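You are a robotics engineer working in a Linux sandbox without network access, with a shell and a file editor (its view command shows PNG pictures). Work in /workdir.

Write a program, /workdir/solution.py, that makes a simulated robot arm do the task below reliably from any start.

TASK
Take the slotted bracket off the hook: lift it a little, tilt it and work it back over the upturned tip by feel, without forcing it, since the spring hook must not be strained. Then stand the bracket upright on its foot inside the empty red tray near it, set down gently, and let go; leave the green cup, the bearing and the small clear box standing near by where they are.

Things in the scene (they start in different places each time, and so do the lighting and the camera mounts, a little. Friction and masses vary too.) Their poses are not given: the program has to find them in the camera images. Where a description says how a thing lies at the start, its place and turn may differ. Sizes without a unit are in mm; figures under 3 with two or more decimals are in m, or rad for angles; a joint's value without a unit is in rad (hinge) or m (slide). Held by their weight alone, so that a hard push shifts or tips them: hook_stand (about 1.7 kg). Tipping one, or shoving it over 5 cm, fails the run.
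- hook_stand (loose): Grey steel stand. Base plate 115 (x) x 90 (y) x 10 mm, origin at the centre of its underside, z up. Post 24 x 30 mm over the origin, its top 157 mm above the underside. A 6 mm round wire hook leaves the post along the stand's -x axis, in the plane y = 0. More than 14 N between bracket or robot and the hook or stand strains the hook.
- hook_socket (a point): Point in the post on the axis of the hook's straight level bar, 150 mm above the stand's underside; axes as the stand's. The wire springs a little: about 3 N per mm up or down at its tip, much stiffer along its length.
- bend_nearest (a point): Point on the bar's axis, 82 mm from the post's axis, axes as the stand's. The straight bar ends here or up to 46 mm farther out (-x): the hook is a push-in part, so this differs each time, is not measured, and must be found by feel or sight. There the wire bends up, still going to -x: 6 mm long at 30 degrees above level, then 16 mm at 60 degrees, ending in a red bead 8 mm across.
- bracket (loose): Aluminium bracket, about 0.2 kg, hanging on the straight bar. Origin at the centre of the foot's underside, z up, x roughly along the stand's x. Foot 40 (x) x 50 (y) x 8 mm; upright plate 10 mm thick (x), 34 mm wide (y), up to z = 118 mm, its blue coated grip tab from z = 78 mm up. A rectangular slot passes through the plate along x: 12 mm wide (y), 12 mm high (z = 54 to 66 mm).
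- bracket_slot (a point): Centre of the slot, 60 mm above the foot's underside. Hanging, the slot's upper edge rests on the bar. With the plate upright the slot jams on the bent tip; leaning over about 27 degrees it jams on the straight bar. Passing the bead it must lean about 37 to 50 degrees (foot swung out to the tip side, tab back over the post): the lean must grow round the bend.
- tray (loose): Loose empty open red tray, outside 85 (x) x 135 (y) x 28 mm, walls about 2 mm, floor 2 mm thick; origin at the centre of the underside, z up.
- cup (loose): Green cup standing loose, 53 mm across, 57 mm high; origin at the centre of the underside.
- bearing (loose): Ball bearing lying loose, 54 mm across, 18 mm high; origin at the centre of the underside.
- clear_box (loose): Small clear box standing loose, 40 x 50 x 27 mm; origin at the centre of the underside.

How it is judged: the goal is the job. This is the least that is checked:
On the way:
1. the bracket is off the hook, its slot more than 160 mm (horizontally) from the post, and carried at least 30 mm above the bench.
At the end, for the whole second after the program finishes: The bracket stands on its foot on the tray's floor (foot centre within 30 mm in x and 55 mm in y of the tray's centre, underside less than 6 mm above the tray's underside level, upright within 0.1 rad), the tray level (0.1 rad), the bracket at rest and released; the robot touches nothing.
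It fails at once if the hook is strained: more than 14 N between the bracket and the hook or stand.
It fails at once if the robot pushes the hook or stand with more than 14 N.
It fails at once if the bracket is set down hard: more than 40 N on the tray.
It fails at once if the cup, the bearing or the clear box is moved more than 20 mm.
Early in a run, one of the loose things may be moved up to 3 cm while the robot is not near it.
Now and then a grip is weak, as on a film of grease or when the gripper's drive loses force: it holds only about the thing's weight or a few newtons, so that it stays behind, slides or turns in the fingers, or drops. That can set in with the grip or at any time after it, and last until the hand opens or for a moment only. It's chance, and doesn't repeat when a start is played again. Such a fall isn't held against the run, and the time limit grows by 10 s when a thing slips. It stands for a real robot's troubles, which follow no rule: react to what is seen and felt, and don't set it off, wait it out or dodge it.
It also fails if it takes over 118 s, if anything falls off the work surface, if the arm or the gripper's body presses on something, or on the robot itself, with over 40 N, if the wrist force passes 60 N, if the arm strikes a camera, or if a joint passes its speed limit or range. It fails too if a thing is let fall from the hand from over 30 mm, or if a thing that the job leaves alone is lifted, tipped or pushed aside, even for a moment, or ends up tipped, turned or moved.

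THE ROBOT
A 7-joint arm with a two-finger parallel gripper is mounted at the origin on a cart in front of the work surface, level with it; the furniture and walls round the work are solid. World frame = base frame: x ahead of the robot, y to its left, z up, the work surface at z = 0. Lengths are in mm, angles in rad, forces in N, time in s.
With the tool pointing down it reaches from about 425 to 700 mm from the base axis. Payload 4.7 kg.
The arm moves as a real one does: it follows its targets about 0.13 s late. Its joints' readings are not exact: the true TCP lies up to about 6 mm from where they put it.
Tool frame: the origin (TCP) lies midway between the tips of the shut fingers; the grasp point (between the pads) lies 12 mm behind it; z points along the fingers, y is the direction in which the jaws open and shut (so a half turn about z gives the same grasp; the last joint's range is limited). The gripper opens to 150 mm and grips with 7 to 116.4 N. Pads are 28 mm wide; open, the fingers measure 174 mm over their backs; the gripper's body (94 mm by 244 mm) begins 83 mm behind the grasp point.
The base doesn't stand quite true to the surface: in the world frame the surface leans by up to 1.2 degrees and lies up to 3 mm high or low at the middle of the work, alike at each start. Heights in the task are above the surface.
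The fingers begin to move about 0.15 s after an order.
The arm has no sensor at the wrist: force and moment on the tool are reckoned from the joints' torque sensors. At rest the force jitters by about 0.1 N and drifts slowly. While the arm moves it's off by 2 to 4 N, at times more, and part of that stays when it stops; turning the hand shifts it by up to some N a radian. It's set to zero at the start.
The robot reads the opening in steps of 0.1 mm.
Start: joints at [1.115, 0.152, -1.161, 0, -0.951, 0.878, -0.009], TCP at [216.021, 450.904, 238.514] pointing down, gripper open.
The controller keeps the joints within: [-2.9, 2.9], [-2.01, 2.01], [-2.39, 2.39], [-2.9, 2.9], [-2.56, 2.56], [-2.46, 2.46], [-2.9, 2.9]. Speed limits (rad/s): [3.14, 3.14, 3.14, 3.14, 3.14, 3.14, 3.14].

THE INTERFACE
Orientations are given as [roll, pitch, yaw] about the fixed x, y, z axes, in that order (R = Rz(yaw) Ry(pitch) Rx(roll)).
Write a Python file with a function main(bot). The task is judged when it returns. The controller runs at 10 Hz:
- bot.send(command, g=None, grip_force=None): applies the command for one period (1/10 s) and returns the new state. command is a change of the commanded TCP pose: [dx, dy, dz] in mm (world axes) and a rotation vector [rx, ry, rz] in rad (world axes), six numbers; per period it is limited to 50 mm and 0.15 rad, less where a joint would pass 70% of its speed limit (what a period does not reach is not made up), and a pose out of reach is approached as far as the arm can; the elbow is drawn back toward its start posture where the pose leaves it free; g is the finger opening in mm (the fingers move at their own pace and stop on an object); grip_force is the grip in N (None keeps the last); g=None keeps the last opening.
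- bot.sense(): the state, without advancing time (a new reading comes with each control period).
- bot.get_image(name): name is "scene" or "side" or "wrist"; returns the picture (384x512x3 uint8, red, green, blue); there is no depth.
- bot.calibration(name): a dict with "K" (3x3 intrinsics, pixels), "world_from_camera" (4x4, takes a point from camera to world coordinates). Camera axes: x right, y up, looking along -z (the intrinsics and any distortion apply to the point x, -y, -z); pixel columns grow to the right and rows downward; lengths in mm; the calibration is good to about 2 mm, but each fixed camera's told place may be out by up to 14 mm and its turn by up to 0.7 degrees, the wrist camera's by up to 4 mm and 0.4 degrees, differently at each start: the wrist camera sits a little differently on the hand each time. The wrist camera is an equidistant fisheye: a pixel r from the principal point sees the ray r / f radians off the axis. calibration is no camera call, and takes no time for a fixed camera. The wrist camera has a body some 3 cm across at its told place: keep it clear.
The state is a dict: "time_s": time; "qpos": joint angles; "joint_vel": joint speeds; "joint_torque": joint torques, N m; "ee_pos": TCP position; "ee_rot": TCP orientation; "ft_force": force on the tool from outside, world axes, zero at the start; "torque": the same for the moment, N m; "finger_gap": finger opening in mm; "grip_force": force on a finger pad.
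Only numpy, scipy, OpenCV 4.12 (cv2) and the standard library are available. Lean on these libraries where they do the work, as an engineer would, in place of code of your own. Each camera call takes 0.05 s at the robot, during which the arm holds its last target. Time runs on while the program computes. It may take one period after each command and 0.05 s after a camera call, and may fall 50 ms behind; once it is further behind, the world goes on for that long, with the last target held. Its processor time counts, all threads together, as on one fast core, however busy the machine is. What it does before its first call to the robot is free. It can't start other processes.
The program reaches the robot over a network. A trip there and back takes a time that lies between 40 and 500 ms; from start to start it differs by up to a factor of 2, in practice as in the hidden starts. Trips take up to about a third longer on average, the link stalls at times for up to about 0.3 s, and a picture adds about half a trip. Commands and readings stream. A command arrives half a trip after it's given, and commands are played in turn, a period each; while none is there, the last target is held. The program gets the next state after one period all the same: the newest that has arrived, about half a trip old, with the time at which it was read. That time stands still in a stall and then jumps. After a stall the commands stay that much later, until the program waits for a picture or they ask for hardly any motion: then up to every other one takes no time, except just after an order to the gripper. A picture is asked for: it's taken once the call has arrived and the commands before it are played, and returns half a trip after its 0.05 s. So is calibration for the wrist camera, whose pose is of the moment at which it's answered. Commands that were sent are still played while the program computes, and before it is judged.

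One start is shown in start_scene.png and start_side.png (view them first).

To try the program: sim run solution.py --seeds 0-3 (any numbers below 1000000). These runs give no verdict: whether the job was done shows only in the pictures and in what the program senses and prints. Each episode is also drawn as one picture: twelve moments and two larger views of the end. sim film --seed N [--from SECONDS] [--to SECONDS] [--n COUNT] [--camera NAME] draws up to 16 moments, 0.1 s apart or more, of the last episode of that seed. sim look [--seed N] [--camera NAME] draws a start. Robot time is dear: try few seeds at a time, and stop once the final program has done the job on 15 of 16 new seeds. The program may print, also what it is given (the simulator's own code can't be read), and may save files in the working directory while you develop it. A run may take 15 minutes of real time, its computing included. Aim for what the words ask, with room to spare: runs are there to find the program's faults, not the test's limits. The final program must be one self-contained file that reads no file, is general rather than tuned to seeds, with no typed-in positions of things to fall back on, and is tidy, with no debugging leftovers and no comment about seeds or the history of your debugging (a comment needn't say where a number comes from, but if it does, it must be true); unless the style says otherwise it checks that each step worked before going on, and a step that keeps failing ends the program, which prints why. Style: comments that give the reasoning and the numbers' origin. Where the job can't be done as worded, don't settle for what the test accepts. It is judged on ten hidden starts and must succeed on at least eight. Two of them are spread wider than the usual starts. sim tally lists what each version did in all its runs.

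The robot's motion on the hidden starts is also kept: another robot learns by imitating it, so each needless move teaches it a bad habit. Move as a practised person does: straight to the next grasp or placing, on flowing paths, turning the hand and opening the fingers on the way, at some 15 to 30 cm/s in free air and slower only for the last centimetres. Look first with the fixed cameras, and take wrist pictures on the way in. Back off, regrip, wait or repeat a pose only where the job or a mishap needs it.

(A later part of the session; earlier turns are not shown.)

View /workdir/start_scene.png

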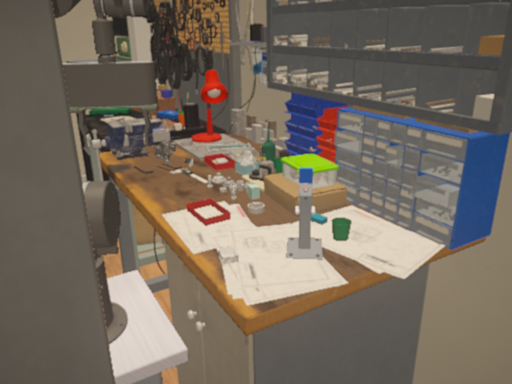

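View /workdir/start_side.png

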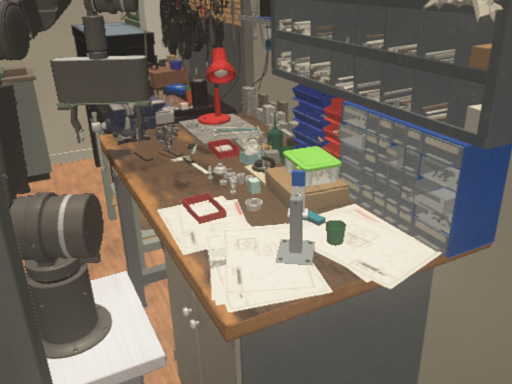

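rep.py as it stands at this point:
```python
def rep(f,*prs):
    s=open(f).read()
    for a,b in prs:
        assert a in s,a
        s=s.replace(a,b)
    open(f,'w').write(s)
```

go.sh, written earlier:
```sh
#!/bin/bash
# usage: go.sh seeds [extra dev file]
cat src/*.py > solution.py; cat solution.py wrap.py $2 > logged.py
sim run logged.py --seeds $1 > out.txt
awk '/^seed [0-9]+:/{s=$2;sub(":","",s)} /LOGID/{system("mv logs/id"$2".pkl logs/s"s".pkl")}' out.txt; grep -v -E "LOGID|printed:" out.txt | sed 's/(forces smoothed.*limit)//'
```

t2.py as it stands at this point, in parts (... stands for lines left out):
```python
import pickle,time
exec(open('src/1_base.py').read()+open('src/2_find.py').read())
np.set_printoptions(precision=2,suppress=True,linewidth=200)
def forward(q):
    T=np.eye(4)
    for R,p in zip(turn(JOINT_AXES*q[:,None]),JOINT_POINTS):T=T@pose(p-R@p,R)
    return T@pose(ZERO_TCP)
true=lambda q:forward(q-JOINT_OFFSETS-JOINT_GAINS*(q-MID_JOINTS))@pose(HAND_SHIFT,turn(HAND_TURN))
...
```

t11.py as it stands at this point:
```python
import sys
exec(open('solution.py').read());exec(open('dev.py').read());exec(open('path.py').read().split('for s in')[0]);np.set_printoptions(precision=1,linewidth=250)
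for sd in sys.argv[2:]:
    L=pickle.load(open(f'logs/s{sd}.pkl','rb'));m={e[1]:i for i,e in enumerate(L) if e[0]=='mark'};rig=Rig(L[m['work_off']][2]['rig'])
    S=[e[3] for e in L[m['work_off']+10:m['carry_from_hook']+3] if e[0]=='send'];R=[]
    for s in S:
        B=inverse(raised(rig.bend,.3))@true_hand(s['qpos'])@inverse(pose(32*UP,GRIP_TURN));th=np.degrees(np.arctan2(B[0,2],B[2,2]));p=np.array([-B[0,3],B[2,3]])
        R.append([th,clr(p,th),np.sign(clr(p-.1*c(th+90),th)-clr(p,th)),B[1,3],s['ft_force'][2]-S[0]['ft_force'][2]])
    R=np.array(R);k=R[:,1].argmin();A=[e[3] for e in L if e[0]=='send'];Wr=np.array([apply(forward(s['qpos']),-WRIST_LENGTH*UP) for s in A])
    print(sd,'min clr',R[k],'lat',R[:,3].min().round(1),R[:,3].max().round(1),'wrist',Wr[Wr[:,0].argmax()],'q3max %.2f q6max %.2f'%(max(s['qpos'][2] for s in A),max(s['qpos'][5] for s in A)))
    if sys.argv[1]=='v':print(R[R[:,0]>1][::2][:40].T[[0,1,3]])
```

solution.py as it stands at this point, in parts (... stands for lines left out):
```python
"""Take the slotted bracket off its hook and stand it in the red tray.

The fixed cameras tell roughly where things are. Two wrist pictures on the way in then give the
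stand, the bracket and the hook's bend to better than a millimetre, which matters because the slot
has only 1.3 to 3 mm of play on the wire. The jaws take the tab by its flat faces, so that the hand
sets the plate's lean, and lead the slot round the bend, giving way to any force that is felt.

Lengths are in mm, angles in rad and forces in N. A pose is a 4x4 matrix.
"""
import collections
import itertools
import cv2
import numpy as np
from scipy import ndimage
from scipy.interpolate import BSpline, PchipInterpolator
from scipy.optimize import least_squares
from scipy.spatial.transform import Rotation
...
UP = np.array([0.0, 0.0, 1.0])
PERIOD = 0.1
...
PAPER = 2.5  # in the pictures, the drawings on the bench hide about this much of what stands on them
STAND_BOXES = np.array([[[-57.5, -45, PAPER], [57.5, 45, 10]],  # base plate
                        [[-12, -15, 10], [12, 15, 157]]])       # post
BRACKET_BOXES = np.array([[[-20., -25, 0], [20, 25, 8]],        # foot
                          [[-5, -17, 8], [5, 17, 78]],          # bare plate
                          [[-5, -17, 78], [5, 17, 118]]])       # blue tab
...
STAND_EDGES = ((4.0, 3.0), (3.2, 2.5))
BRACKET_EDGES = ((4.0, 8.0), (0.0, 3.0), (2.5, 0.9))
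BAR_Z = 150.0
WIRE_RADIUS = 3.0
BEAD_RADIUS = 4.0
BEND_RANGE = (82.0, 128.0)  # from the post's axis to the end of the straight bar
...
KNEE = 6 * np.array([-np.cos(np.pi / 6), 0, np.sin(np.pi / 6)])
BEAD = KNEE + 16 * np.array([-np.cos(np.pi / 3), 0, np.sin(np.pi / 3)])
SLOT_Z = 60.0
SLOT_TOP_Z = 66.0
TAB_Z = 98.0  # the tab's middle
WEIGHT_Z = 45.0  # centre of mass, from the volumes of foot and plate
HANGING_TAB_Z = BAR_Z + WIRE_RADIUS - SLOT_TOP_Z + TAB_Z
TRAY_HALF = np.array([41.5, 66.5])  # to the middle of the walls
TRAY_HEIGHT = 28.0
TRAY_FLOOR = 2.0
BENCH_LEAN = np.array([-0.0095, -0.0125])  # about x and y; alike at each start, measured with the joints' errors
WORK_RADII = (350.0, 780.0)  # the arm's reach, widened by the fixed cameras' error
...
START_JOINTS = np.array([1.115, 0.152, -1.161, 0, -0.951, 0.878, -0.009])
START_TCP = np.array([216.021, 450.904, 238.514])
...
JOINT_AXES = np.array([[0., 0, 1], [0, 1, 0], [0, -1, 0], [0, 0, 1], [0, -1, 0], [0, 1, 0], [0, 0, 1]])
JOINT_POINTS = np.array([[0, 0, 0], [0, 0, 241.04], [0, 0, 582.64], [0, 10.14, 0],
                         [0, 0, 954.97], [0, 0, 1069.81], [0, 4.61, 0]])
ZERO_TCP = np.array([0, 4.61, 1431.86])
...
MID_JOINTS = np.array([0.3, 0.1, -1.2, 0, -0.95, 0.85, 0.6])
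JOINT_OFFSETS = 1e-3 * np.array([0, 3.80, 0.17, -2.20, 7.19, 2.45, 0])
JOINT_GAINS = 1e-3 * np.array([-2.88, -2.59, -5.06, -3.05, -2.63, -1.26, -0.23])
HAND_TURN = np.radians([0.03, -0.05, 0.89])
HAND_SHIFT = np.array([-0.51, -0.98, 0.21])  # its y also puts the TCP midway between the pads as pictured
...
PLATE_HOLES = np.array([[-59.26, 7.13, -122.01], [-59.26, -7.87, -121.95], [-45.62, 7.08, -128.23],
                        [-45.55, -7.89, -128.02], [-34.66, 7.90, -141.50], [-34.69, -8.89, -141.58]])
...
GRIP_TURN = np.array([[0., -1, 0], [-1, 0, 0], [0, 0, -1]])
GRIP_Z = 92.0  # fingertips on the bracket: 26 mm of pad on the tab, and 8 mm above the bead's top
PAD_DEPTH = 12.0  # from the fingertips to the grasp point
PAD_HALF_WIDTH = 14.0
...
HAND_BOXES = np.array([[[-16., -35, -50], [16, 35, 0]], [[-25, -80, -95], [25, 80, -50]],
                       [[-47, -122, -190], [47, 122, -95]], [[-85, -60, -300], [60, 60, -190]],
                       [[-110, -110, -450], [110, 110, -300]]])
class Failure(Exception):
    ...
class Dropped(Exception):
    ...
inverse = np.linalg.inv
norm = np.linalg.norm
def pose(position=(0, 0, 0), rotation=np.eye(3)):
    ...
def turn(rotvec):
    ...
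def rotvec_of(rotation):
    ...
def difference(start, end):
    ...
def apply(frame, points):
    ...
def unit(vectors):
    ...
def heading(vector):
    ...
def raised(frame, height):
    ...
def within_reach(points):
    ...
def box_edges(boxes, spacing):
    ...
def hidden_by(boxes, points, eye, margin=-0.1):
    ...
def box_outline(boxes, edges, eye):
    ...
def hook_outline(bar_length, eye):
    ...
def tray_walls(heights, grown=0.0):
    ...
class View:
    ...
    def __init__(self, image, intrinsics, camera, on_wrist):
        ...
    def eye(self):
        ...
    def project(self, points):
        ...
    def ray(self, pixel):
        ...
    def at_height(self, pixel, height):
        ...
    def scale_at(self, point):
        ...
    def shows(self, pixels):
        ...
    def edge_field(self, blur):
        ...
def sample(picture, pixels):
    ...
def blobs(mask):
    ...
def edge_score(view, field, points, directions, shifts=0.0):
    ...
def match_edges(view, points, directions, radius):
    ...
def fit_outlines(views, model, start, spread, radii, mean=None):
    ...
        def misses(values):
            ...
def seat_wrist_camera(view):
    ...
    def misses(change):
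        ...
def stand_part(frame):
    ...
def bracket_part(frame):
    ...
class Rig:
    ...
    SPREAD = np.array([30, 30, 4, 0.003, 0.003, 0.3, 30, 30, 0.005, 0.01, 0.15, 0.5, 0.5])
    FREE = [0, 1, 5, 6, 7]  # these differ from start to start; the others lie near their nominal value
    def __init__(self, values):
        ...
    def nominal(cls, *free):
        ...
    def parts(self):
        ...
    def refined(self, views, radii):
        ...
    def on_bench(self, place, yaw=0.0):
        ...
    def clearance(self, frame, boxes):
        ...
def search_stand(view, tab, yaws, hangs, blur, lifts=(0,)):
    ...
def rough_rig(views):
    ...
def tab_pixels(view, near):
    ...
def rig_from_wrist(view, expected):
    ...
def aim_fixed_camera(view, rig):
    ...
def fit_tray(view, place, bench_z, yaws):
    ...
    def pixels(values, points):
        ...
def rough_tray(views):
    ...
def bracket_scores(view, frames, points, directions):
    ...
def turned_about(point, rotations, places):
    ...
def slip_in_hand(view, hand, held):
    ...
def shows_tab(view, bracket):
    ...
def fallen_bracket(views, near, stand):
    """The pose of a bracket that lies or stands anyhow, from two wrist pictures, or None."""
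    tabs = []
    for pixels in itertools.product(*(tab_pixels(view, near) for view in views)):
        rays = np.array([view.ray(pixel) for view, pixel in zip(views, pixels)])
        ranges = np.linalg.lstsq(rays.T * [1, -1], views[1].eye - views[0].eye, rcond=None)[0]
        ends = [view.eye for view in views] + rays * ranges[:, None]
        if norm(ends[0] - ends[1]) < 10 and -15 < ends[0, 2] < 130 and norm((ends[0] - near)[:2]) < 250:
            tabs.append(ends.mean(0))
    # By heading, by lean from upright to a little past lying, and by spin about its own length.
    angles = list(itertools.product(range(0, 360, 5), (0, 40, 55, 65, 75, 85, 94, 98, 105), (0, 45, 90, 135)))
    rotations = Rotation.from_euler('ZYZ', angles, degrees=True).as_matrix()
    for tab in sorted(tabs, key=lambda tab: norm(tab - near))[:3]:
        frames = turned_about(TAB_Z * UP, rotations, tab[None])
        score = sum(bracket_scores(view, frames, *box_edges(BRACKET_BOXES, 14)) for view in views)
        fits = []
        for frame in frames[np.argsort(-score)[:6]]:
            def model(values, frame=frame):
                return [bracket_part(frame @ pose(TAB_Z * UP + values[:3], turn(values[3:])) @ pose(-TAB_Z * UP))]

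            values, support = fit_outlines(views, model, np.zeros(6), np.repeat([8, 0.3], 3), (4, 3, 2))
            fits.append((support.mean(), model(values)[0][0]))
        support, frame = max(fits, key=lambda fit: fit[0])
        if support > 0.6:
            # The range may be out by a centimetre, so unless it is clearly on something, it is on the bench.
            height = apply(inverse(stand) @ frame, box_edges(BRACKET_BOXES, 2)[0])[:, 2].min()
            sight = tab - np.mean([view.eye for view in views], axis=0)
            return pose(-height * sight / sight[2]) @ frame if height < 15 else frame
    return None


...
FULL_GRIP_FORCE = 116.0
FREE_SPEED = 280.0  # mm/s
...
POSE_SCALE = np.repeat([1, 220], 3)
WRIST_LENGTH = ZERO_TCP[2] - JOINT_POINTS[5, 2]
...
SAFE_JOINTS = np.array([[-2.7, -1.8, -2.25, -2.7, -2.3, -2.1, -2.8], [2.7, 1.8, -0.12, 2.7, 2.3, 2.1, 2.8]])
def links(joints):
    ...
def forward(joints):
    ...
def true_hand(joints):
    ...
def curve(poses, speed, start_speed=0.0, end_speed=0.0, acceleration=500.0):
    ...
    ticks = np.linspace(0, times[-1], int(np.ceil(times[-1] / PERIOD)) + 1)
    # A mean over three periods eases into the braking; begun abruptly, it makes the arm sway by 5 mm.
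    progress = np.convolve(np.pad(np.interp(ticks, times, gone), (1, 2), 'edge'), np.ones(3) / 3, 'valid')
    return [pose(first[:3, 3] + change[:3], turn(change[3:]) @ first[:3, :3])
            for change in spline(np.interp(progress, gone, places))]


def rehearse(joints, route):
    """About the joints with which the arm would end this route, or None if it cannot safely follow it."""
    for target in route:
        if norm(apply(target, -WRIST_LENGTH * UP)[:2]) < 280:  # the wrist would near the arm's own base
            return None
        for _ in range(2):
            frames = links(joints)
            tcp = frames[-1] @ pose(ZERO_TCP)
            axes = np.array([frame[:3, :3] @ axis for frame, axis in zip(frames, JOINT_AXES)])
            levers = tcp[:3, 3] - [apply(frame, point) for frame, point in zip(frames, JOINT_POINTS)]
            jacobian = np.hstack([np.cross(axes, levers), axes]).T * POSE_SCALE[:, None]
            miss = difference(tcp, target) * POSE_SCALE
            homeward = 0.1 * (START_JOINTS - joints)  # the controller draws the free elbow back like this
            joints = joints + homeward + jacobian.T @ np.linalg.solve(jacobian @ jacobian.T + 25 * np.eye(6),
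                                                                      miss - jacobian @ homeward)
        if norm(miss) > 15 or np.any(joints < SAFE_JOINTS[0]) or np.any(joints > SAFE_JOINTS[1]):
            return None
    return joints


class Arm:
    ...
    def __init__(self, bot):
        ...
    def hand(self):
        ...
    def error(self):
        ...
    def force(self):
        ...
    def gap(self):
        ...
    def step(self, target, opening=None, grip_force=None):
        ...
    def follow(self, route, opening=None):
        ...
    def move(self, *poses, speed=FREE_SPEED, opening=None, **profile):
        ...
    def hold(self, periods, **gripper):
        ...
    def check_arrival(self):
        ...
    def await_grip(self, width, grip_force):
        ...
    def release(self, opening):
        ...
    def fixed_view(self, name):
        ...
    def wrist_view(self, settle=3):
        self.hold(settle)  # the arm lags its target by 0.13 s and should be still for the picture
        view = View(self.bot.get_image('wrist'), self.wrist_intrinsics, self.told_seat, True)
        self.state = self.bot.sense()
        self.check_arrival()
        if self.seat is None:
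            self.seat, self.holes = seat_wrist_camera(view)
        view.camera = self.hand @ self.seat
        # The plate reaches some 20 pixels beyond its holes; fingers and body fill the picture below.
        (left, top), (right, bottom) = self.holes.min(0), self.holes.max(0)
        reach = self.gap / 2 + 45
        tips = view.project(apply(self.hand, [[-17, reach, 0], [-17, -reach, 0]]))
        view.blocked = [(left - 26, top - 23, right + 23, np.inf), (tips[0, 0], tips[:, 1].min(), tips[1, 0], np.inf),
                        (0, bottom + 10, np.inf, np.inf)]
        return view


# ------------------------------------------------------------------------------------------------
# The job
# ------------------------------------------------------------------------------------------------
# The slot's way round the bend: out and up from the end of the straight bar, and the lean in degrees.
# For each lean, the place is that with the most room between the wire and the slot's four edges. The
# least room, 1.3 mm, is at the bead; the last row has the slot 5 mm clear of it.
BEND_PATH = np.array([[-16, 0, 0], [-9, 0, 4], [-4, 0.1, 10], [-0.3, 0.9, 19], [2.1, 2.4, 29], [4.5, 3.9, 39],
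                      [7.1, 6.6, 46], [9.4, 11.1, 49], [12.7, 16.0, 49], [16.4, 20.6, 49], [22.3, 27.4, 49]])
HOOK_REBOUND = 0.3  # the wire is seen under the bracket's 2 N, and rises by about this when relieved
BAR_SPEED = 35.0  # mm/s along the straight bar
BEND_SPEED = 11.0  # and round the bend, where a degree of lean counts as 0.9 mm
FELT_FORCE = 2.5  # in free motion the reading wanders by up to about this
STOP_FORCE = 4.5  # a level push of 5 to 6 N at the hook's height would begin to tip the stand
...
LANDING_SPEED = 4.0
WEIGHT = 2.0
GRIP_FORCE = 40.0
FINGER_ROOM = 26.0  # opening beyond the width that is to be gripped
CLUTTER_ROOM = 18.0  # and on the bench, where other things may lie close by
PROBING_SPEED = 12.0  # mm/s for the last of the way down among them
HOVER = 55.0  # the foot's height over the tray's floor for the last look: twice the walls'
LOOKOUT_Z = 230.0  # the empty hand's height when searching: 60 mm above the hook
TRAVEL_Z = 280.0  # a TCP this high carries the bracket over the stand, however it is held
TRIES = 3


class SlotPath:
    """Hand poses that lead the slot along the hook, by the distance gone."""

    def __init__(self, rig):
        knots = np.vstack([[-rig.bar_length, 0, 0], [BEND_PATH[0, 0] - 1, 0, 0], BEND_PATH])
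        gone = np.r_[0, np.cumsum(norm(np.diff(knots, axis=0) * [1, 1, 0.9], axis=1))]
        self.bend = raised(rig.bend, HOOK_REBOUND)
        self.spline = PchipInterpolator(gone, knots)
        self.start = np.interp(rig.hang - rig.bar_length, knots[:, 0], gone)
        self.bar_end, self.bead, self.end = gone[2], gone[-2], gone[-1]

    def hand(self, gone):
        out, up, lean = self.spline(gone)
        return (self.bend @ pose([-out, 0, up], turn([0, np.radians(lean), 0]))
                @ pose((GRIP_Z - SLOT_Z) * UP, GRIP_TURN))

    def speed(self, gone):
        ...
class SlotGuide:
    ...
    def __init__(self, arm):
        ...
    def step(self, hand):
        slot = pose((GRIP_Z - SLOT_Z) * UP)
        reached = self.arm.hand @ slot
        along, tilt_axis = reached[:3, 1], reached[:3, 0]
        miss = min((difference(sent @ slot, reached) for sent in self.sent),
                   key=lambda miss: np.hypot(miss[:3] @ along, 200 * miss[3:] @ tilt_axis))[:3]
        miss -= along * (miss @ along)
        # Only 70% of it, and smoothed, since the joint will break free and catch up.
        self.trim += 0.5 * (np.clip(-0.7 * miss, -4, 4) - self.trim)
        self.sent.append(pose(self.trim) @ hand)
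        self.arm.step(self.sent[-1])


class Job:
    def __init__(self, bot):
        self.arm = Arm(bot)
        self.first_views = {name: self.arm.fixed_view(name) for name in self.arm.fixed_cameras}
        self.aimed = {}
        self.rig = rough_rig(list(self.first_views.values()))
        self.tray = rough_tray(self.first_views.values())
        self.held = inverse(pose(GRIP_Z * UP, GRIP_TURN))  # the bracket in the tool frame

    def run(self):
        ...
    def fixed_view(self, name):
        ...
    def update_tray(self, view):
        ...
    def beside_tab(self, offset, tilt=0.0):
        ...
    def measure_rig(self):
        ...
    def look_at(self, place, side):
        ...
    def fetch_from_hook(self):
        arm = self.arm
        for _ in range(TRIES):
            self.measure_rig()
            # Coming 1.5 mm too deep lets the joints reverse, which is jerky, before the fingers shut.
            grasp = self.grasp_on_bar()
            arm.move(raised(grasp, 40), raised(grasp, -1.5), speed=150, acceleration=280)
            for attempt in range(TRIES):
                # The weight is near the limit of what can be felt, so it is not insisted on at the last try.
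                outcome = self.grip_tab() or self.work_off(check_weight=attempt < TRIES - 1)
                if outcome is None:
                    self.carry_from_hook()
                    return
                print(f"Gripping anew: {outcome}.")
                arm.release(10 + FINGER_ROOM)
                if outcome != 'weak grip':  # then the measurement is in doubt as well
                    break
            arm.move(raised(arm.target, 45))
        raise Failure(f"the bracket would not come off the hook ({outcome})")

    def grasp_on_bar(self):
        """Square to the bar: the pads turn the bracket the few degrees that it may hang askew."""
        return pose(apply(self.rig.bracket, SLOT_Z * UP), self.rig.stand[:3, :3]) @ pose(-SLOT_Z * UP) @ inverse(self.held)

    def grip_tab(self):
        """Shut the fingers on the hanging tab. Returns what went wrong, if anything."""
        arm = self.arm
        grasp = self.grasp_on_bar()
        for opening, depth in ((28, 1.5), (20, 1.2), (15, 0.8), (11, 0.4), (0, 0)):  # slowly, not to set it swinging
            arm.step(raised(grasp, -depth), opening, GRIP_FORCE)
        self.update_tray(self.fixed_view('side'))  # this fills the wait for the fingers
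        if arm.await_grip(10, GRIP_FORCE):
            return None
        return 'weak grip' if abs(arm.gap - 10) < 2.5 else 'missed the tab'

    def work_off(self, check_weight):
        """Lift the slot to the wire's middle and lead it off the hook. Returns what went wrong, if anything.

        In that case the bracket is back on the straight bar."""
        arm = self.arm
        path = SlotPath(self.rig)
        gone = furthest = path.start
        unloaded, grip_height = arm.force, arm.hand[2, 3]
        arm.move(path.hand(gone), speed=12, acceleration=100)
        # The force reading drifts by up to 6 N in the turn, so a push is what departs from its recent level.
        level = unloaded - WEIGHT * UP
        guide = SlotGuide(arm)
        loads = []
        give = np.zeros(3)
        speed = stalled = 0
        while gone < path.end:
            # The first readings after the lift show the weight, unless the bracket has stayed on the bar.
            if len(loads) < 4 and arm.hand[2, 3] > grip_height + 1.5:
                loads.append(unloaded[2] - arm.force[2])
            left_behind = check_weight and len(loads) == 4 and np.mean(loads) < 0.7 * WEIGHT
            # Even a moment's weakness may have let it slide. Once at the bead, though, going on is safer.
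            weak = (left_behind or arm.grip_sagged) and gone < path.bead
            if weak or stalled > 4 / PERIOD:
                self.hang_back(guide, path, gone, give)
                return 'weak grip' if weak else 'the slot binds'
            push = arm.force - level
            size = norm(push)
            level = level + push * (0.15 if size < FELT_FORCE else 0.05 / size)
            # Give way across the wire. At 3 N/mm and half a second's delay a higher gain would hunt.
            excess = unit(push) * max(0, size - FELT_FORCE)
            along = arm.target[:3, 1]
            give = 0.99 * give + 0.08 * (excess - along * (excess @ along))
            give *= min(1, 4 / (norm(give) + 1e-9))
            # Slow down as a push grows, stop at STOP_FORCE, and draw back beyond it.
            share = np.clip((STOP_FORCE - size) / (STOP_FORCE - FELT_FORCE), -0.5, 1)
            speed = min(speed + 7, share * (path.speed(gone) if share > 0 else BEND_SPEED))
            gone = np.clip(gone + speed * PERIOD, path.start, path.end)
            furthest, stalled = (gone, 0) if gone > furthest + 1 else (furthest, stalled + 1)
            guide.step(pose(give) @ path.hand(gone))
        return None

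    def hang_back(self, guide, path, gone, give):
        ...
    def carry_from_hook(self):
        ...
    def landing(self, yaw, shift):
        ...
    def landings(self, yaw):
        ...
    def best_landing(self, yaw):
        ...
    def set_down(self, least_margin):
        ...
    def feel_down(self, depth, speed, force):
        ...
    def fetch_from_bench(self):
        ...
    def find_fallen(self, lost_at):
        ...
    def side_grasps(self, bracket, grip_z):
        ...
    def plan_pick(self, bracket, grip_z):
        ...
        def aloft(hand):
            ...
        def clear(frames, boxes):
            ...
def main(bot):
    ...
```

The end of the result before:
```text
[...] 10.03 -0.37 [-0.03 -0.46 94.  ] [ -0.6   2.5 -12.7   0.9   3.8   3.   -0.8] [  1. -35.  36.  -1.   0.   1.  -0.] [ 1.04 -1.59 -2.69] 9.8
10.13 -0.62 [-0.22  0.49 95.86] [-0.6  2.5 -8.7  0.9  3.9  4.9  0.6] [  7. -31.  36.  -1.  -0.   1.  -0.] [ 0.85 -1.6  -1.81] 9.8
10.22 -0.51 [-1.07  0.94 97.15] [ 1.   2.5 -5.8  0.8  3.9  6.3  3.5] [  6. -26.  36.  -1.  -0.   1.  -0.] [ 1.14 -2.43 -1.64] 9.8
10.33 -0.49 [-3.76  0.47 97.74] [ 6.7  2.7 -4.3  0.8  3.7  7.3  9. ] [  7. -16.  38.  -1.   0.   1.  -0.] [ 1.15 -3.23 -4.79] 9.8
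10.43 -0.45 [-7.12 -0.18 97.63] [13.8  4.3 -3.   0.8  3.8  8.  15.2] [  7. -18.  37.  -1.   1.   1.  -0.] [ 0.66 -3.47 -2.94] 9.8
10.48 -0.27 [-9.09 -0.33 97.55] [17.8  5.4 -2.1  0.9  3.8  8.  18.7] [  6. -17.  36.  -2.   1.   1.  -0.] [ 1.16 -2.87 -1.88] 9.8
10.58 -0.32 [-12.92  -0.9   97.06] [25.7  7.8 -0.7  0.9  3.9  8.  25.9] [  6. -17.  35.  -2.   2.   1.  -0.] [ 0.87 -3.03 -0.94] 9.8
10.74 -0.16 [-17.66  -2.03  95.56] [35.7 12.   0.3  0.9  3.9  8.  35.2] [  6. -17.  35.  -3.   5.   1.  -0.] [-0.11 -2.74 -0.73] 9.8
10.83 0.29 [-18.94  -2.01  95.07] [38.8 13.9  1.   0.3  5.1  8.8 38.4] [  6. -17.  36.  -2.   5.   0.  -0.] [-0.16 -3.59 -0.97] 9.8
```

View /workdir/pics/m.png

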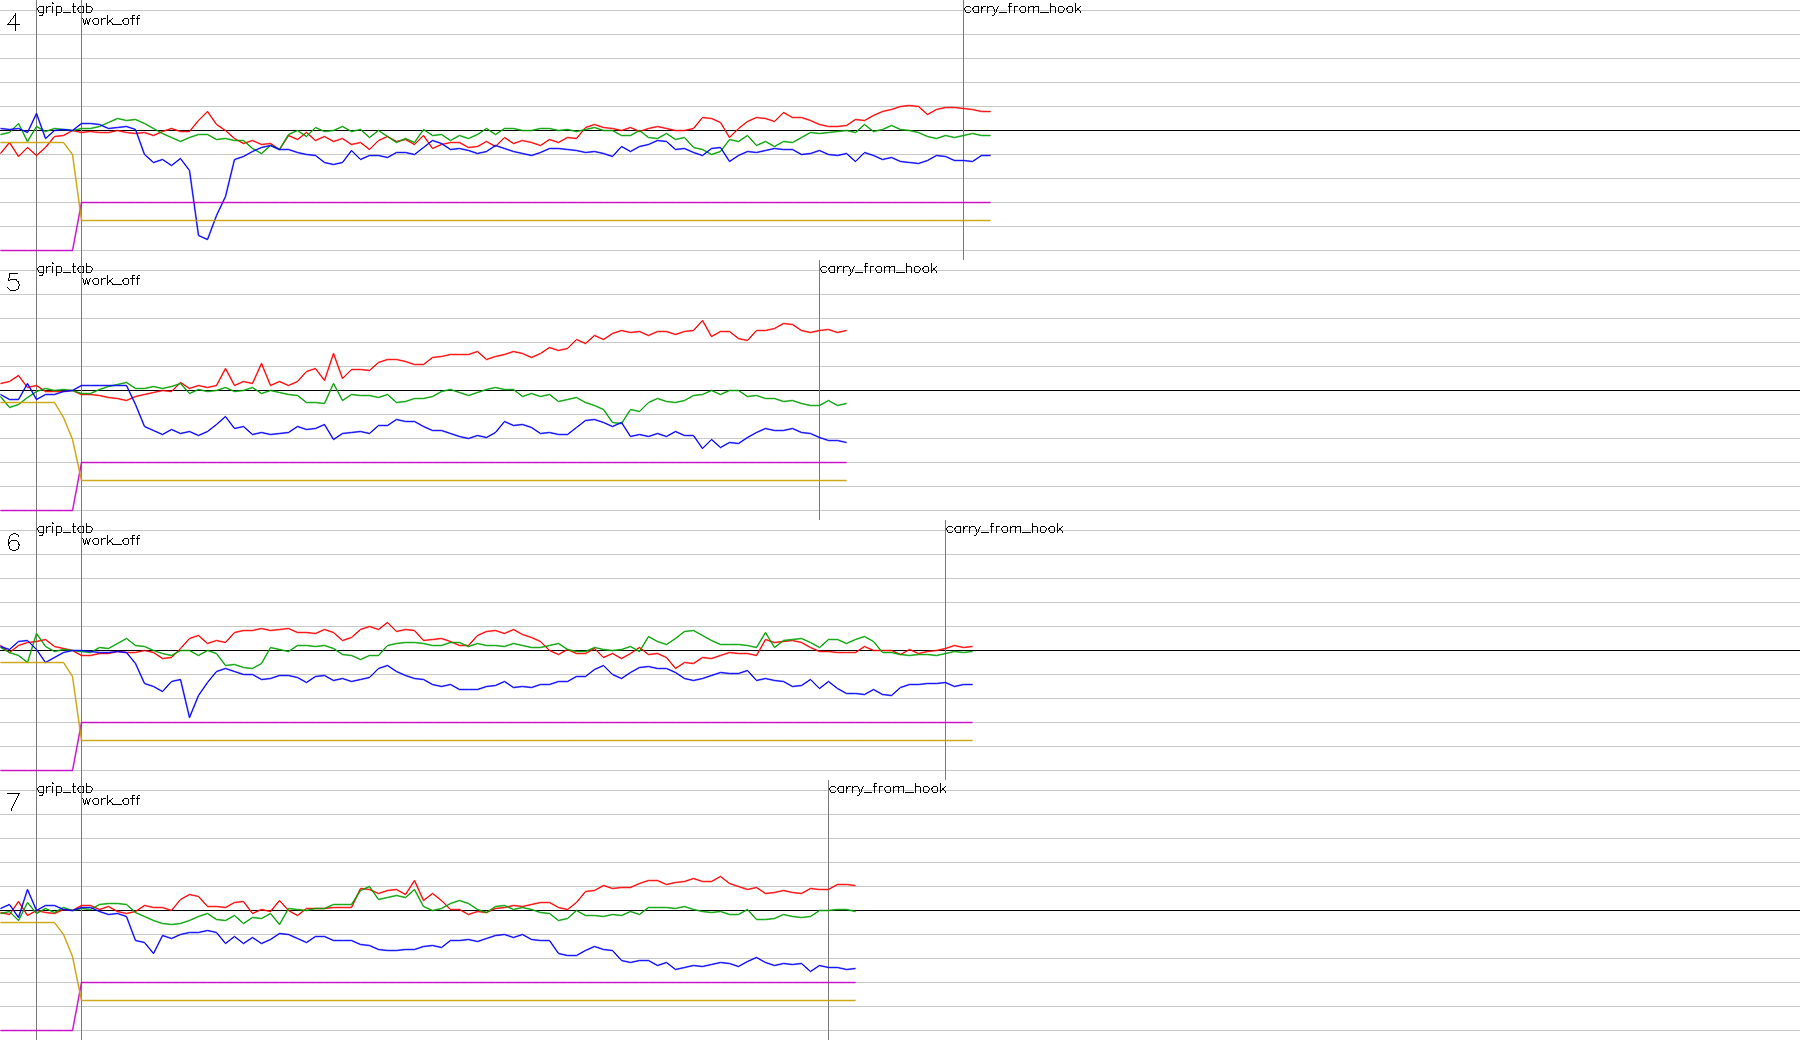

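```bash
cd /workdir; python3 - <<'E'
from rep import rep
rep('src/4_job.py',("[7.1, 6.6, 46], [9.4, 11.1, 49], [12.7, 16.0, 49], [16.4, 20.6, 49], [22.3, 27.4, 49]]","[7.1, 6.6, 45], [9.4, 11.1, 47.5], [12.7, 16.0, 48.7], [16.4, 20.6, 49.8], [22.1, 27.5, 51.5]]"),("least room, 1.3 mm","least room, 1.2 mm"),
("""        # Only 70% of it, and smoothed, since the joint will break free and catch up.
        self.trim += 0.5 * (np.clip(-0.7 * miss, -4, 4) - self.trim)
""","""        # Only part of it, and smoothed, since the joint will break free and catch up. The first
        # readings still answer the lift, and are passed over.
        if len(self.sent) == self.sent.maxlen:
            self.trim += 0.5 * (np.clip(-0.55 * miss, -3, 3) - self.trim)
"""),
("    def __init__(self, rig):\n        knots","    def __init__(self, rig, held):\n        self.hand_from_slot = pose(-SLOT_Z * UP) @ inverse(held)\n        knots"),
("""        return (self.bend @ pose([-out, 0, up], turn([0, np.radians(lean), 0]))
                @ pose((GRIP_Z - SLOT_Z) * UP, GRIP_TURN))""","""        return self.bend @ pose([-out, 0, up], turn([0, np.radians(lean), 0])) @ self.hand_from_slot"""),
("SlotPath(self.rig)","SlotPath(self.rig, self.held)"),
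("        return pose(apply(self.rig.bracket, SLOT_Z * UP), self.rig.stand[:3, :3]) @ pose(-SLOT_Z * UP) @ inverse(self.held)","        slot = pose(apply(self.rig.bracket, SLOT_Z * UP), self.rig.stand[:3, :3])\n        return slot @ pose((GRIP_Z - SLOT_Z) * UP, GRIP_TURN)"),
("""        if arm.await_grip(10, GRIP_FORCE):
""","""        if arm.await_grip(10, GRIP_FORCE):
            # The hand may have stuck a millimetre off; the pads centre the bracket only along the bar.
            self.held = pose((inverse(arm.hand) @ grasp)[:3, 3] * [1, 0, 1]) @ inverse(pose(GRIP_Z * UP, GRIP_TURN))
"""),("self.held = inverse(pose(GRIP_Z * UP, GRIP_TURN))  # the bracket in","self.held = None  # the bracket's pose in"),
("# Coming 1.5 mm too deep lets the joints reverse, which is jerky, before the fingers shut.","# Aiming 1.5 mm too deep, and back while the fingers shut, loads the joints for the lift.\n            # Without that the hand first dips, and presses the bracket on the bar."))
rep('src/1_base.py',("1.3 to 3 mm","1.2 to 3 mm"))
rep('t11.py',("@inverse(pose(32*UP,GRIP_TURN))","@L[m['work_off']][2]['held']@pose(60*UP)"))
E
./go.sh 4-9 | grep -v -E "drawn|rig |tray True"| head -60; python3 t11.py v 4 5 6 7 8 9; python3 - <<'E'
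exec(open('solution.py').read());exec(open('path.py').read().split('for s in')[0])
p=SlotPath(Rig.nominal(0,0,0,50,100),np.eye(4));print(np.round([clr(k[:2],k[2]) for k in p.spline(np.linspace(p.bar_end,p.end,50))],2))
for L in(82,128):
    r=Rig.nominal(0,0,0,50,L);p=SlotPath(r,inverse(pose(91*UP,GRIP_TURN)));print([[round(r.clearance(p.hand(g),HAND_BOXES[i:i+1])) for g in np.linspace(p.bar_end,p.end,8)] for i in range(3)])
E
```

```text
seed 4: ran (27.88 s, 0.68 s of it while the program computed)
  peaks : {'wrist_N': 10.47, 'joint_speed': 0.36}
    foot [-0.26 -0.06  2.18]
    The bracket stands in the tray.
seed 5: ran (26.19 s, 0.75 s of it while the program computed)
  peaks : {'wrist_N': 7.94, 'joint_speed': 0.38}
    foot [-0.22 -0.41  3.07]
    The bracket stands in the tray.
seed 6: ran (28.09 s, 0.76 s of it while the program computed)
  peaks : {'wrist_N': 7.63, 'joint_speed': 0.35}
    foot [-0.29  0.1   2.12]
    The bracket stands in the tray.
seed 7: ran (25.95 s, 0.77 s of it while the program computed)
  peaks : {'wrist_N': 10.83, 'joint_speed': 0.31}
    foot [ 0.19 -0.13  1.99]
    The bracket stands in the tray.
seed 8: ran (27.27 s, 0.77 s of it while the program computed)
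  peaks : {'wrist_N': 9.83, 'joint_speed': 0.39}
    foot [-0.22 -0.13  1.96]
    The bracket stands in the tray.
seed 9: ran (27.8 s, 0.75 s of it while the program computed)
  peaks : {'wrist_N': 10.63, 'joint_speed': 0.31}
    foot [ 0.08 -0.02  2.92]
    The bracket stands in the tray.
6 run
4 min clr [40.5  0.1  1.   3.9  1.9] lat -2.0 3.9 wrist [503.  266.1 539.8] q3max -1.09 q6max 0.88
[[ 1.9  2.9  4.7  6.6  8.3 10.3 12.4 14.8 17.2 19.4 21.9 23.9 26.2 28.5 31.2 33.6 35.9 38.2 40.5 41.6 44.4 45.7 46.7 47.5 48.  48.4 48.8 49.2 49.6 50.1 50.4 50.9]
 [ 2.1  2.5  2.5  2.2  2.1  1.7  1.8  1.9  1.9  1.8  1.7  1.7  1.7  1.8  1.8  1.7  1.7  1.4  0.1  0.5  1.6  1.   1.1  0.9  1.3  1.6  1.8  1.9  2.   2.1  2.8  4.1]
 [ 1.5 -0.1 -1.2 -1.  -0.2  1.5  0.6 -0.1 -0.4 -0.3 -0.1  0.3  0.8  1.5  0.5  0.  -0.3  0.   3.9  3.6  1.  -0.9 -1.3 -0.7 -0.3 -0.3 -0.2 -0.1 -0.   0.   0.   0.1]]
5 min clr [46.2  0.7  1.   3.8  0.4] lat -1.6 3.8 wrist [603.   39.2 541.8] q3max -0.97 q6max 0.92
[[ 1.6  3.   4.5  6.4  8.2 10.  12.1 14.4 16.7 19.  21.4 23.8 26.1 28.2 30.8 33.3 35.3 37.9 40.1 42.2 44.2 45.6 46.2 47.4 48.  48.4 48.8 49.2 49.6 50.  50.4 50.8 51.2]
 [ 2.5  2.7  2.5  2.4  2.2  1.8  1.8  1.8  1.9  1.9  1.7  1.7  1.8  1.8  1.8  1.8  1.7  1.8  1.7  1.6  1.5  0.8  0.7  1.2  0.7  1.2  1.7  2.   1.8  2.   2.7  3.7  5.2]
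 [-0.3 -1.6 -0.5  0.   0.2  1.6  0.7  0.2 -0.5 -0.3 -0.1 -0.1  0.   0.1  0.3  0.8  1.3  0.6  0.  -0.3  0.   3.   3.8  0.9 -1.1 -1.3 -0.9 -0.3  0.4  0.5 -0.2 -0.1 -0. ]]
6 min clr [28.8  0.3  1.   2.2  1.2] lat -2.2 3.9 wrist [473.4 145.4 540.7] q3max -1.16 q6max 0.88
[[ 1.5  3.2  4.3  5.6  7.8  9.5 11.9 14.  16.1 18.6 21.  23.4 25.  28.  29.9 32.2 34.4 37.  39.1 41.3 43.3 45.  46.1 47.1 47.8 48.2 48.6 49.1 49.4 49.9 50.3 50.7]
 [ 2.1  2.1  2.4  2.4  2.   1.6  1.8  1.9  2.   1.9  1.7  1.6  1.6  0.8  0.6  1.5  1.7  1.2  1.3  1.5  1.6  1.7  1.1  1.2  1.2  1.2  1.4  1.5  1.5  1.6  2.1  3.3]
 [ 0.5 -0.2 -0.9 -0.6 -0.   1.   0.5  0.5  0.7  1.3  0.3 -0.1 -0.4  0.7  3.9  1.9  0.7 -0.9 -1.  -0.4 -0.1  0.8  1.8  0.7 -0.  -1.  -1.  -0.9 -0.7 -0.5 -0.3  0. ]]
7 min clr [36.2 -0.2  1.   3.4 -0.4] lat -1.3 3.4 wrist [557.4 188.3 540.3] q3max -1.02 q6max 0.89
[[ 1.2  2.7  4.1  5.7  7.6  8.9 11.1 12.1 14.  15.9 18.5 20.9 23.2 25.6 27.8 30.3 32.7 34.7 37.3 39.2 41.7 43.8 45.2 46.4 47.3 47.9 48.3 48.7 49.1 49.5 49.9 50.3 50.8]
 [ 2.8  2.5  2.6  2.4  2.3  2.   1.8  2.   0.8  2.   1.6  1.8  1.6  1.5  1.6  1.7  1.6  0.7  0.2  1.3  1.3  0.9  1.1  1.6  1.2  1.3  1.6  1.8  1.9  2.   2.   2.4  3.7]
 [-1.1  0.2 -0.7 -0.9 -0.1  0.7  0.8  0.3 -0.5  0.6  1.4  0.8  0.1 -0.6 -0.4 -0.1  0.1  0.6  3.1  2.8  0.9 -0.7 -1.1 -0.7 -0.4 -0.2 -0.1 -0.1 -0.1 -0.   0.   0.   0. ]]
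8 min clr [47.6  1.1 -1.  -0.4 -1. ] lat -1.5 2.0 wrist [562.7 313.4 539.4] q3max -0.81 q6max 0.99
[[ 1.8  3.1  4.9  6.7  8.7 10.6 12.4 14.4 17.1 19.4 21.8 24.3 26.  28.9 31.4 33.5 35.8 38.3 40.2 42.7 44.5 45.9 46.9 47.6 48.1 48.5 48.8 49.3 49.7 49.9 50.5 50.9]
 [ 2.6  2.5  2.5  2.3  2.1  2.   1.5  1.8  1.8  1.9  1.7  1.7  1.7  1.7  1.7  1.7  1.7  1.7  1.6  1.6  1.6  1.6  1.4  1.1  1.5  1.7  1.9  1.9  1.9  1.9  3.   4.5]
 [-0.9 -1.5 -0.6 -0.2  0.4  0.2  2.   0.8  0.1 -0.6 -0.5 -0.2 -0.1 -0.   0.   0.1  0.1  0.3  0.6  1.3  1.1  0.3 -0.3 -0.4 -0.1  0.3  0.4  0.4  0.3  0.3 -0.1 -0.1]]
9 min clr [29.1 -0.2  1.   1.4 -0.8] lat -1.7 3.2 wrist [516.4 -73.9 424.7] q3max -0.97 q6max 0.90
[[ 1.4  3.2  4.3  5.9  7.8  9.2 11.5 13.9 15.5 18.3 20.9 22.9 25.4 28.  30.1 32.4 35.  37.  39.6 41.1 43.8 45.2 46.2 47.2 47.9 48.3 48.7 49.  49.4 49.9 50.3 50.7]
 [ 2.4  2.3  2.5  2.4  2.1  1.5  1.8  1.9  2.   1.9  1.7  1.6  1.7  0.3  0.4  1.5  1.5  1.1  1.3  1.4  1.5  1.6  1.5  1.   1.2  1.6  1.6  1.6  1.8  1.8  2.3  3.3]
 [ 0.4 -0.  -1.  -0.4 -0.2  1.2  0.7  0.7  0.8  1.   0.2 -0.1 -0.4  0.3  3.2  3.   1.2 -0.3 -1.  -0.8 -0.3 -0.1 -0.   1.6  1.   0.4 -0.3 -0.9 -0.7 -0.5 -0.3 -0. ]]
[3.   2.98 2.92 2.84 2.74 2.64 2.54 2.4  2.25 2.2  2.12 2.04 1.99 1.97
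 1.96 1.95 1.91 1.86 1.85 1.88 1.89 1.89 1.95 1.91 1.86 1.84 1.84 1.85
 1.84 1.78 1.72 1.68 1.65 1.54 1.41 1.32 1.2  1.38 1.59 1.76 1.88 1.95
 1.97 1.97 2.09 2.55 3.29 4.24 5.33 6.52]
[[10, 13, 16, 10, 2, 3, 9, 16], [60, 63, 50, 33, 17, 9, 7, 9], [105, 108, 94, 78, 62, 54, 52, 49]]
[[10, 13, 16, 10, 2, 3, 9, 16], [60, 63, 52, 32, 12, 3, 8, 12], [105, 106, 82, 56, 33, 20, 17, 13]]
```

```bash
cd /workdir; ./go.sh 20-27 | grep -v -E "tray True"| head -80; python3 t11.py q 20 21 22 23 24 25 26 27; cat > t14.py <<'E'
import sys
exec(open('solution.py').read());exec(open('dev.py').read());T=[]
for sd in sys.argv[1:]:
    L,V=views(sd);r0=rough_rig(V[:2]);rig=rig_from_wrist(V[2],r0);rig,s=rig.refined(V[2:4],(3,2,2));w=[v for v in V if v.name=='wrist'][-1]
    val,su=fit_outlines([w],lambda x:[stand_part(rig.stand@pose([x[0],x[1],0],turn(x[2]*UP)))],np.zeros(3),np.array([10,10,.1]),(5,3,2))
    print(sd,'rough err',(r0.values-rig.values)[[0,1,5,6]],'support',s.ravel(),'stand moved',val*[1,1,57.3],su.ravel())
    T+=[cv2.resize(V[1].image[110:310,130:400,::-1].astype(np.uint8),(405,300)),cv2.resize(V[-1].image[110:310,130:400,::-1].astype(np.uint8),(405,300))]
tile(T,4)
E
python3 t14.py 20 21 22 23 24 25 26 27
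```

View /workdir/pics/m.png

```text
seed 20: ran (31.67 s, 0.85 s of it while the program computed)
  peaks : {'wrist_N': 9.78, 'joint_speed': 0.44}
    rig [455.41  -6.8  147.61  -0.01  -0.02   4.08  58.42 100.23  -0.     0.01   0.03  -0.11  -0.42]
    Gripping anew: weak grip.
    foot [-0.51  0.13  4.68]
    The bracket stands in the tray.
seed 21: ran (27.21 s, 0.81 s of it while the program computed)
  peaks : {'wrist_N': 9.26, 'joint_speed': 0.48}
    rig [481.5    9.92 149.72  -0.01  -0.01   3.76  46.19 110.94  -0.    -0.     0.06   0.07  -0.22]
    foot [ 0.   -0.39  2.98]
    The bracket stands in the tray.
seed 22: ran (26.36 s, 0.78 s of it while the program computed)
  peaks : {'wrist_N': 8.88, 'joint_speed': 0.34}
    rig [507.87  59.97 148.41  -0.01  -0.01   4.52  46.31 103.63  -0.    -0.    -0.06  -0.83   0.21]
    foot [ 0.09 -0.33  3.  ]
    The bracket stands in the tray.
seed 23: ran (28.18 s, 0.78 s of it while the program computed)
  peaks : {'wrist_N': 5.46, 'joint_speed': 0.45}
    rig [443.61   1.53 147.99  -0.01  -0.01   4.02  48.68 112.99  -0.    -0.     0.03  -0.46  -0.26]
    foot [0.19 0.   1.95]
    The bracket stands in the tray.
seed 24: ran (27.15 s, 0.78 s of it while the program computed)
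  peaks : {'wrist_N': 6.58, 'joint_speed': 0.31}
    rig [519.41  13.73 151.53  -0.01  -0.01   4.66  51.65 107.35   0.    -0.     0.02   0.    -0.32]
    foot [-0.23 -0.27  3.58]
    The bracket stands in the tray.
seed 25: ran (27.98 s, 0.78 s of it while the program computed)
  peaks : {'wrist_N': 10.08, 'joint_speed': 0.42}
    rig [562.42 -27.22 151.1   -0.01  -0.01   3.89  50.55 115.11  -0.     0.    -0.04  -0.15  -0.14]
    foot [-0.13 -0.06  3.88]
    The bracket stands in the tray.
seed 26: ran (28.17 s, 0.77 s of it while the program computed)
  peaks : {'wrist_N': 8.91, 'joint_speed': 0.41}
    rig [509.03  84.64 146.94  -0.01  -0.01   4.22  59.2  100.53   0.    -0.     0.04  -0.02  -0.3 ]
    foot [ 0.05 -0.15  2.14]
    The bracket stands in the tray.
seed 27: ran (28.63 s, 0.72 s of it while the program computed)
  peaks : {'wrist_N': 10.84, 'joint_speed': 0.26}
    rig [611.58 -61.94 151.55  -0.01  -0.01   4.41  49.21 125.37  -0.    -0.    -0.03  -0.2    0.48]
    foot [-0.28  0.2   1.64]
    The bracket stands in the tray.
seed 20 drawn, picture: /workdir/pics/film_74_20.png
seed 21 drawn, picture: /workdir/pics/film_74_21.png
seed 22 drawn, picture: /workdir/pics/film_74_22.png
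seed 23 drawn, picture: /workdir/pics/film_74_23.png
seed 24 drawn, picture: /workdir/pics/film_74_24.png
seed 25 drawn, picture: /workdir/pics/film_74_25.png
seed 26 drawn, picture: /workdir/pics/film_74_26.png
seed 27 drawn, picture: /workdir/pics/film_74_27.png
8 run
20 min clr [-0.   0.  -1.  -0.3  0. ] lat -1.9 3.2 wrist [501.3  62.2 541.5] q3max -1.13 q6max 0.88
21 min clr [47.6  1.1 -1.   0.5  1.4] lat -1.3 2.5 wrist [556.7  69.9 541.7] q3max -1.06 q6max 0.88
22 min clr [35.2  0.1  1.   2.8  0.2] lat -1.5 3.7 wrist [526.1 343.2 504.1] q3max -0.92 q6max 0.93
23 min clr [47.5  1.1 -1.   0.5 -1.8] lat -1.5 2.9 wrist [502.2  80.5 540.3] q3max -1.16 q6max 0.88
24 min clr [24.4 -0.2  1.   1.5  0.8] lat -2.2 3.7 wrist [522.  106.6 542.8] q3max -1.08 q6max 0.88
25 min clr [47.8  1.2 -1.   0.7 -0.7] lat -1.4 2.4 wrist [631.1  45.9 542.7] q3max -0.85 q6max 0.96
26 min clr [49.7  1.2  1.  -0.1 -1.1] lat -1.4 3.3 wrist [546.  161.4 538.9] q3max -0.84 q6max 0.97
27 min clr [36.9 -0.1  1.   1.5 -1.7] lat -2.0 2.7 wrist [641.9  46.1 543.1] q3max -0.81 q6max 1.00
20 rough err [  7.95   6.36   0.04 -14.42] support [0.97 0.81 0.95 0.97 0.94 0.95] stand moved [-0.51 -0.46  0.68] [0.93]
21 rough err [-3.36 -1.34  0.08  5.81] support [0.99 0.95 0.98 0.98 0.9  1.  ] stand moved [-0.26 -0.77  0.06] [1.]
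22 rough err [-9.53  4.7   0.02 -2.31] support [0.93 0.96 0.86 0.96 0.58 0.89] stand moved [-0.06 -0.6   0.21] [0.93]
23 rough err [-6.72  2.82  0.03 -4.68] support [0.99 0.98 0.98 0.98 0.96 1.  ] stand moved [-0.02 -0.19  0.4 ] [0.98]
24 rough err [-12.53 -13.75   0.02   8.36] support [0.94 0.97 0.85 0.98 0.99 0.98] stand moved [-1.15 -0.27  0.2 ] [0.99]
25 rough err [-0.97 -3.1   0.02 -2.55] support [0.97 0.96 1.   0.96 0.99 0.98] stand moved [-0.25 -1.15  0.39] [1.]
26 rough err [-12.61   0.04   0.04  -3.19] support [1.   0.97 1.   1.   0.98 1.  ] stand moved [ 0.85 -0.99 -0.14] [0.99]
27 rough err [-17.08 -13.09  -0.08  18.79] support [0.94 0.99 0.98 0.96 0.87 0.92] stand moved [-2.33  0.67 -0.33] [1.]
```

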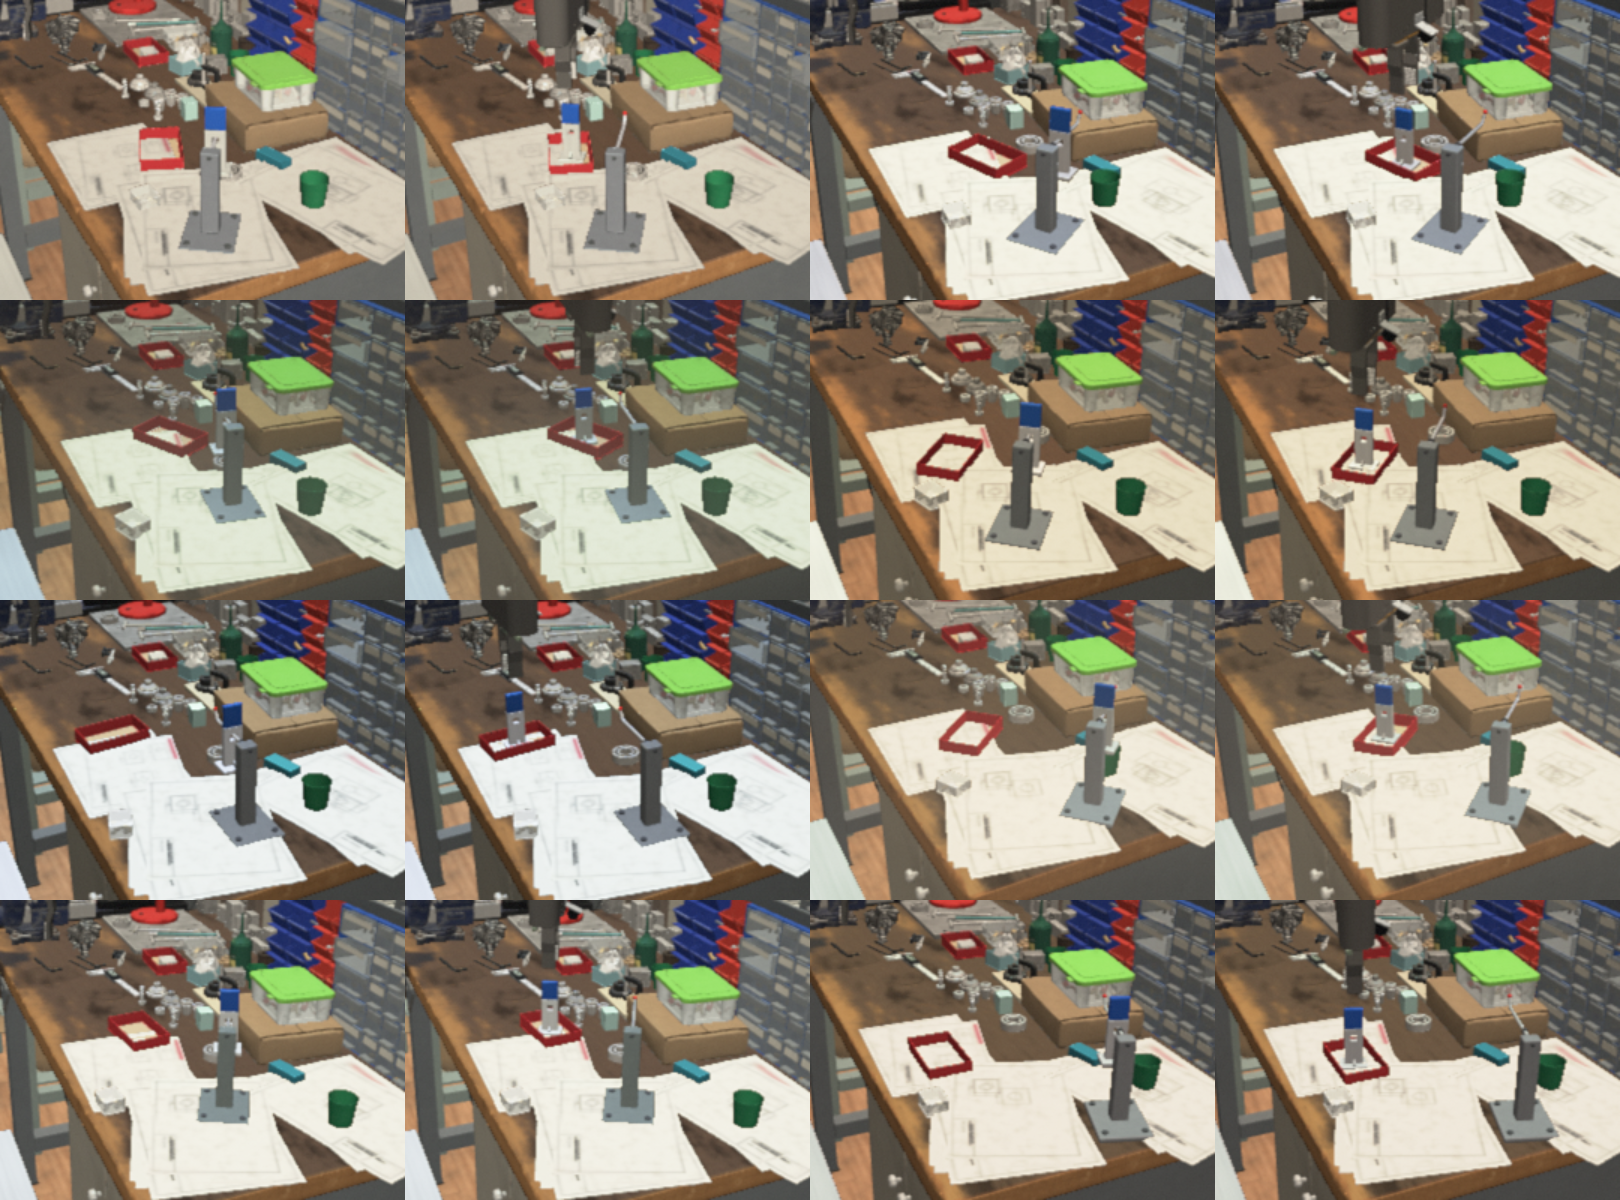

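```bash
cd /workdir; cat > t15.py <<'E'
import glob
exec(open('solution.py').read());exec(open('dev.py').read())
Q=np.array([e[3]['qpos'] for s in [*range(4,10),*range(20,28)] for e in pickle.load(open(f'logs/s{s}.pkl','rb')) if e[0]=='send']);print(Q.min(0),Q.max(0))
rng=np.random.default_rng(0);n=0
class A(Arm):
    def __init__(s):s.target=forward(START_JOINTS);s.q=START_JOINTS;s.bad=[];s.Q=[];s.ph=''
    def step(s,t,*a):
        s.target=t;q=rehearse2(s.q,[t]);s.q=q;s.Q.append(q)
        if (norm(difference(forward(q),t)[:3])>3 or np.any(q<SAFE_JOINTS[0]) or np.any(q>SAFE_JOINTS[1])) and s.ph not in s.bad:s.bad.append(s.ph)
src=open('src/3_arm.py').read();f=src[src.index('def rehearse'):src.index('class Arm')].replace('def rehearse','def rehearse2').replace('return None','pass');exec(f);QQ=[]
while n<120:
    x,y,yaw=rng.uniform(410,640),rng.uniform(-90,240),np.radians(rng.uniform(195,300));tray=np.array([rng.uniform(330,540),rng.uniform(230,480),rng.uniform(0,3)])
    rig=Rig.nominal(x,y,yaw,rng.uniform(44,62),rng.uniform(82,128))
    if norm(tray[:2]-[x,y])<140 or norm(rig.bend[:2,3])>700:continue
    n+=1;j=Job.__new__(Job);j.rig=rig;j.tray=tray;j.arm=a=A();j.held=inverse(pose(91*UP,GRIP_TURN))
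    a.ph='v1';a.move(j.beside_tab([-10,-165,75],.38));a.ph='v2';a.move(j.beside_tab([-8,-80,35]));a.ph='bar';a.move(j.grasp_on_bar());p=SlotPath(rig,j.held)
    for g in np.linspace(p.start,p.end,30):a.step(p.hand(g))
    a.ph='carry';R=[];fo=a.follow;a.follow=lambda r,o=None:(R.extend(r),fo(r))
    try:j.carry_from_hook()
    except Failure as e:print(e,x,y,tray);continue
    c=min(rig.clearance(h@j.held,BRACKET_BOXES) for h in R[3:]);c2=min(rig.clearance(h,HAND_BOXES) for h in R);top=max(h[2,3] for h in R);far=max(norm((apply(h@j.held,60*UP)-rig.stand[:3,3])[:2]) for h in R);QQ+=a.Q
    if a.bad or c<12 or c2<8 or top>250 or far<170:print(np.round([x,y,np.degrees(yaw)-180,rig.bar_length]),tray,a.bad,round(c),round(c2),round(top),round(far))
print(np.min(QQ,0),np.max(QQ,0))
E
OMP_NUM_THREADS=1 python3 t15.py
```

```text
[-0.64 -0.64 -2.05 -0.41 -1.12  0.28 -0.41] [ 1.11  0.59 -0.81  0.93 -0.74  1.    1.55]
[428. 125.  44.  85.] [477.56 465.95   0.38] ['bar', 'carry'] 20 10 227 358
[525. 156.  34. 100.] [411.49 245.72   2.18] [] 25 10 287 162
[456. 220.  25. 120.] [331.03 310.73   2.97] [] 24 13 287 167
[413.  69.  34. 106.] [534.04 454.42   2.88] ['bar', 'carry'] 18 11 228 417
[421.  -2.  22. 124.] [338.73 368.18   0.55] ['bar', 'carry'] 15 13 227 385
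[419. -28.  25. 103.] [400.   401.09   1.77] ['bar', 'carry'] 18 10 227 437
[-0.99 -0.93 -2.3  -0.42 -1.24 -0.05 -1.3 ] [ 1.27  0.86 -0.3   0.94 -0.47  1.52  2.14]
```

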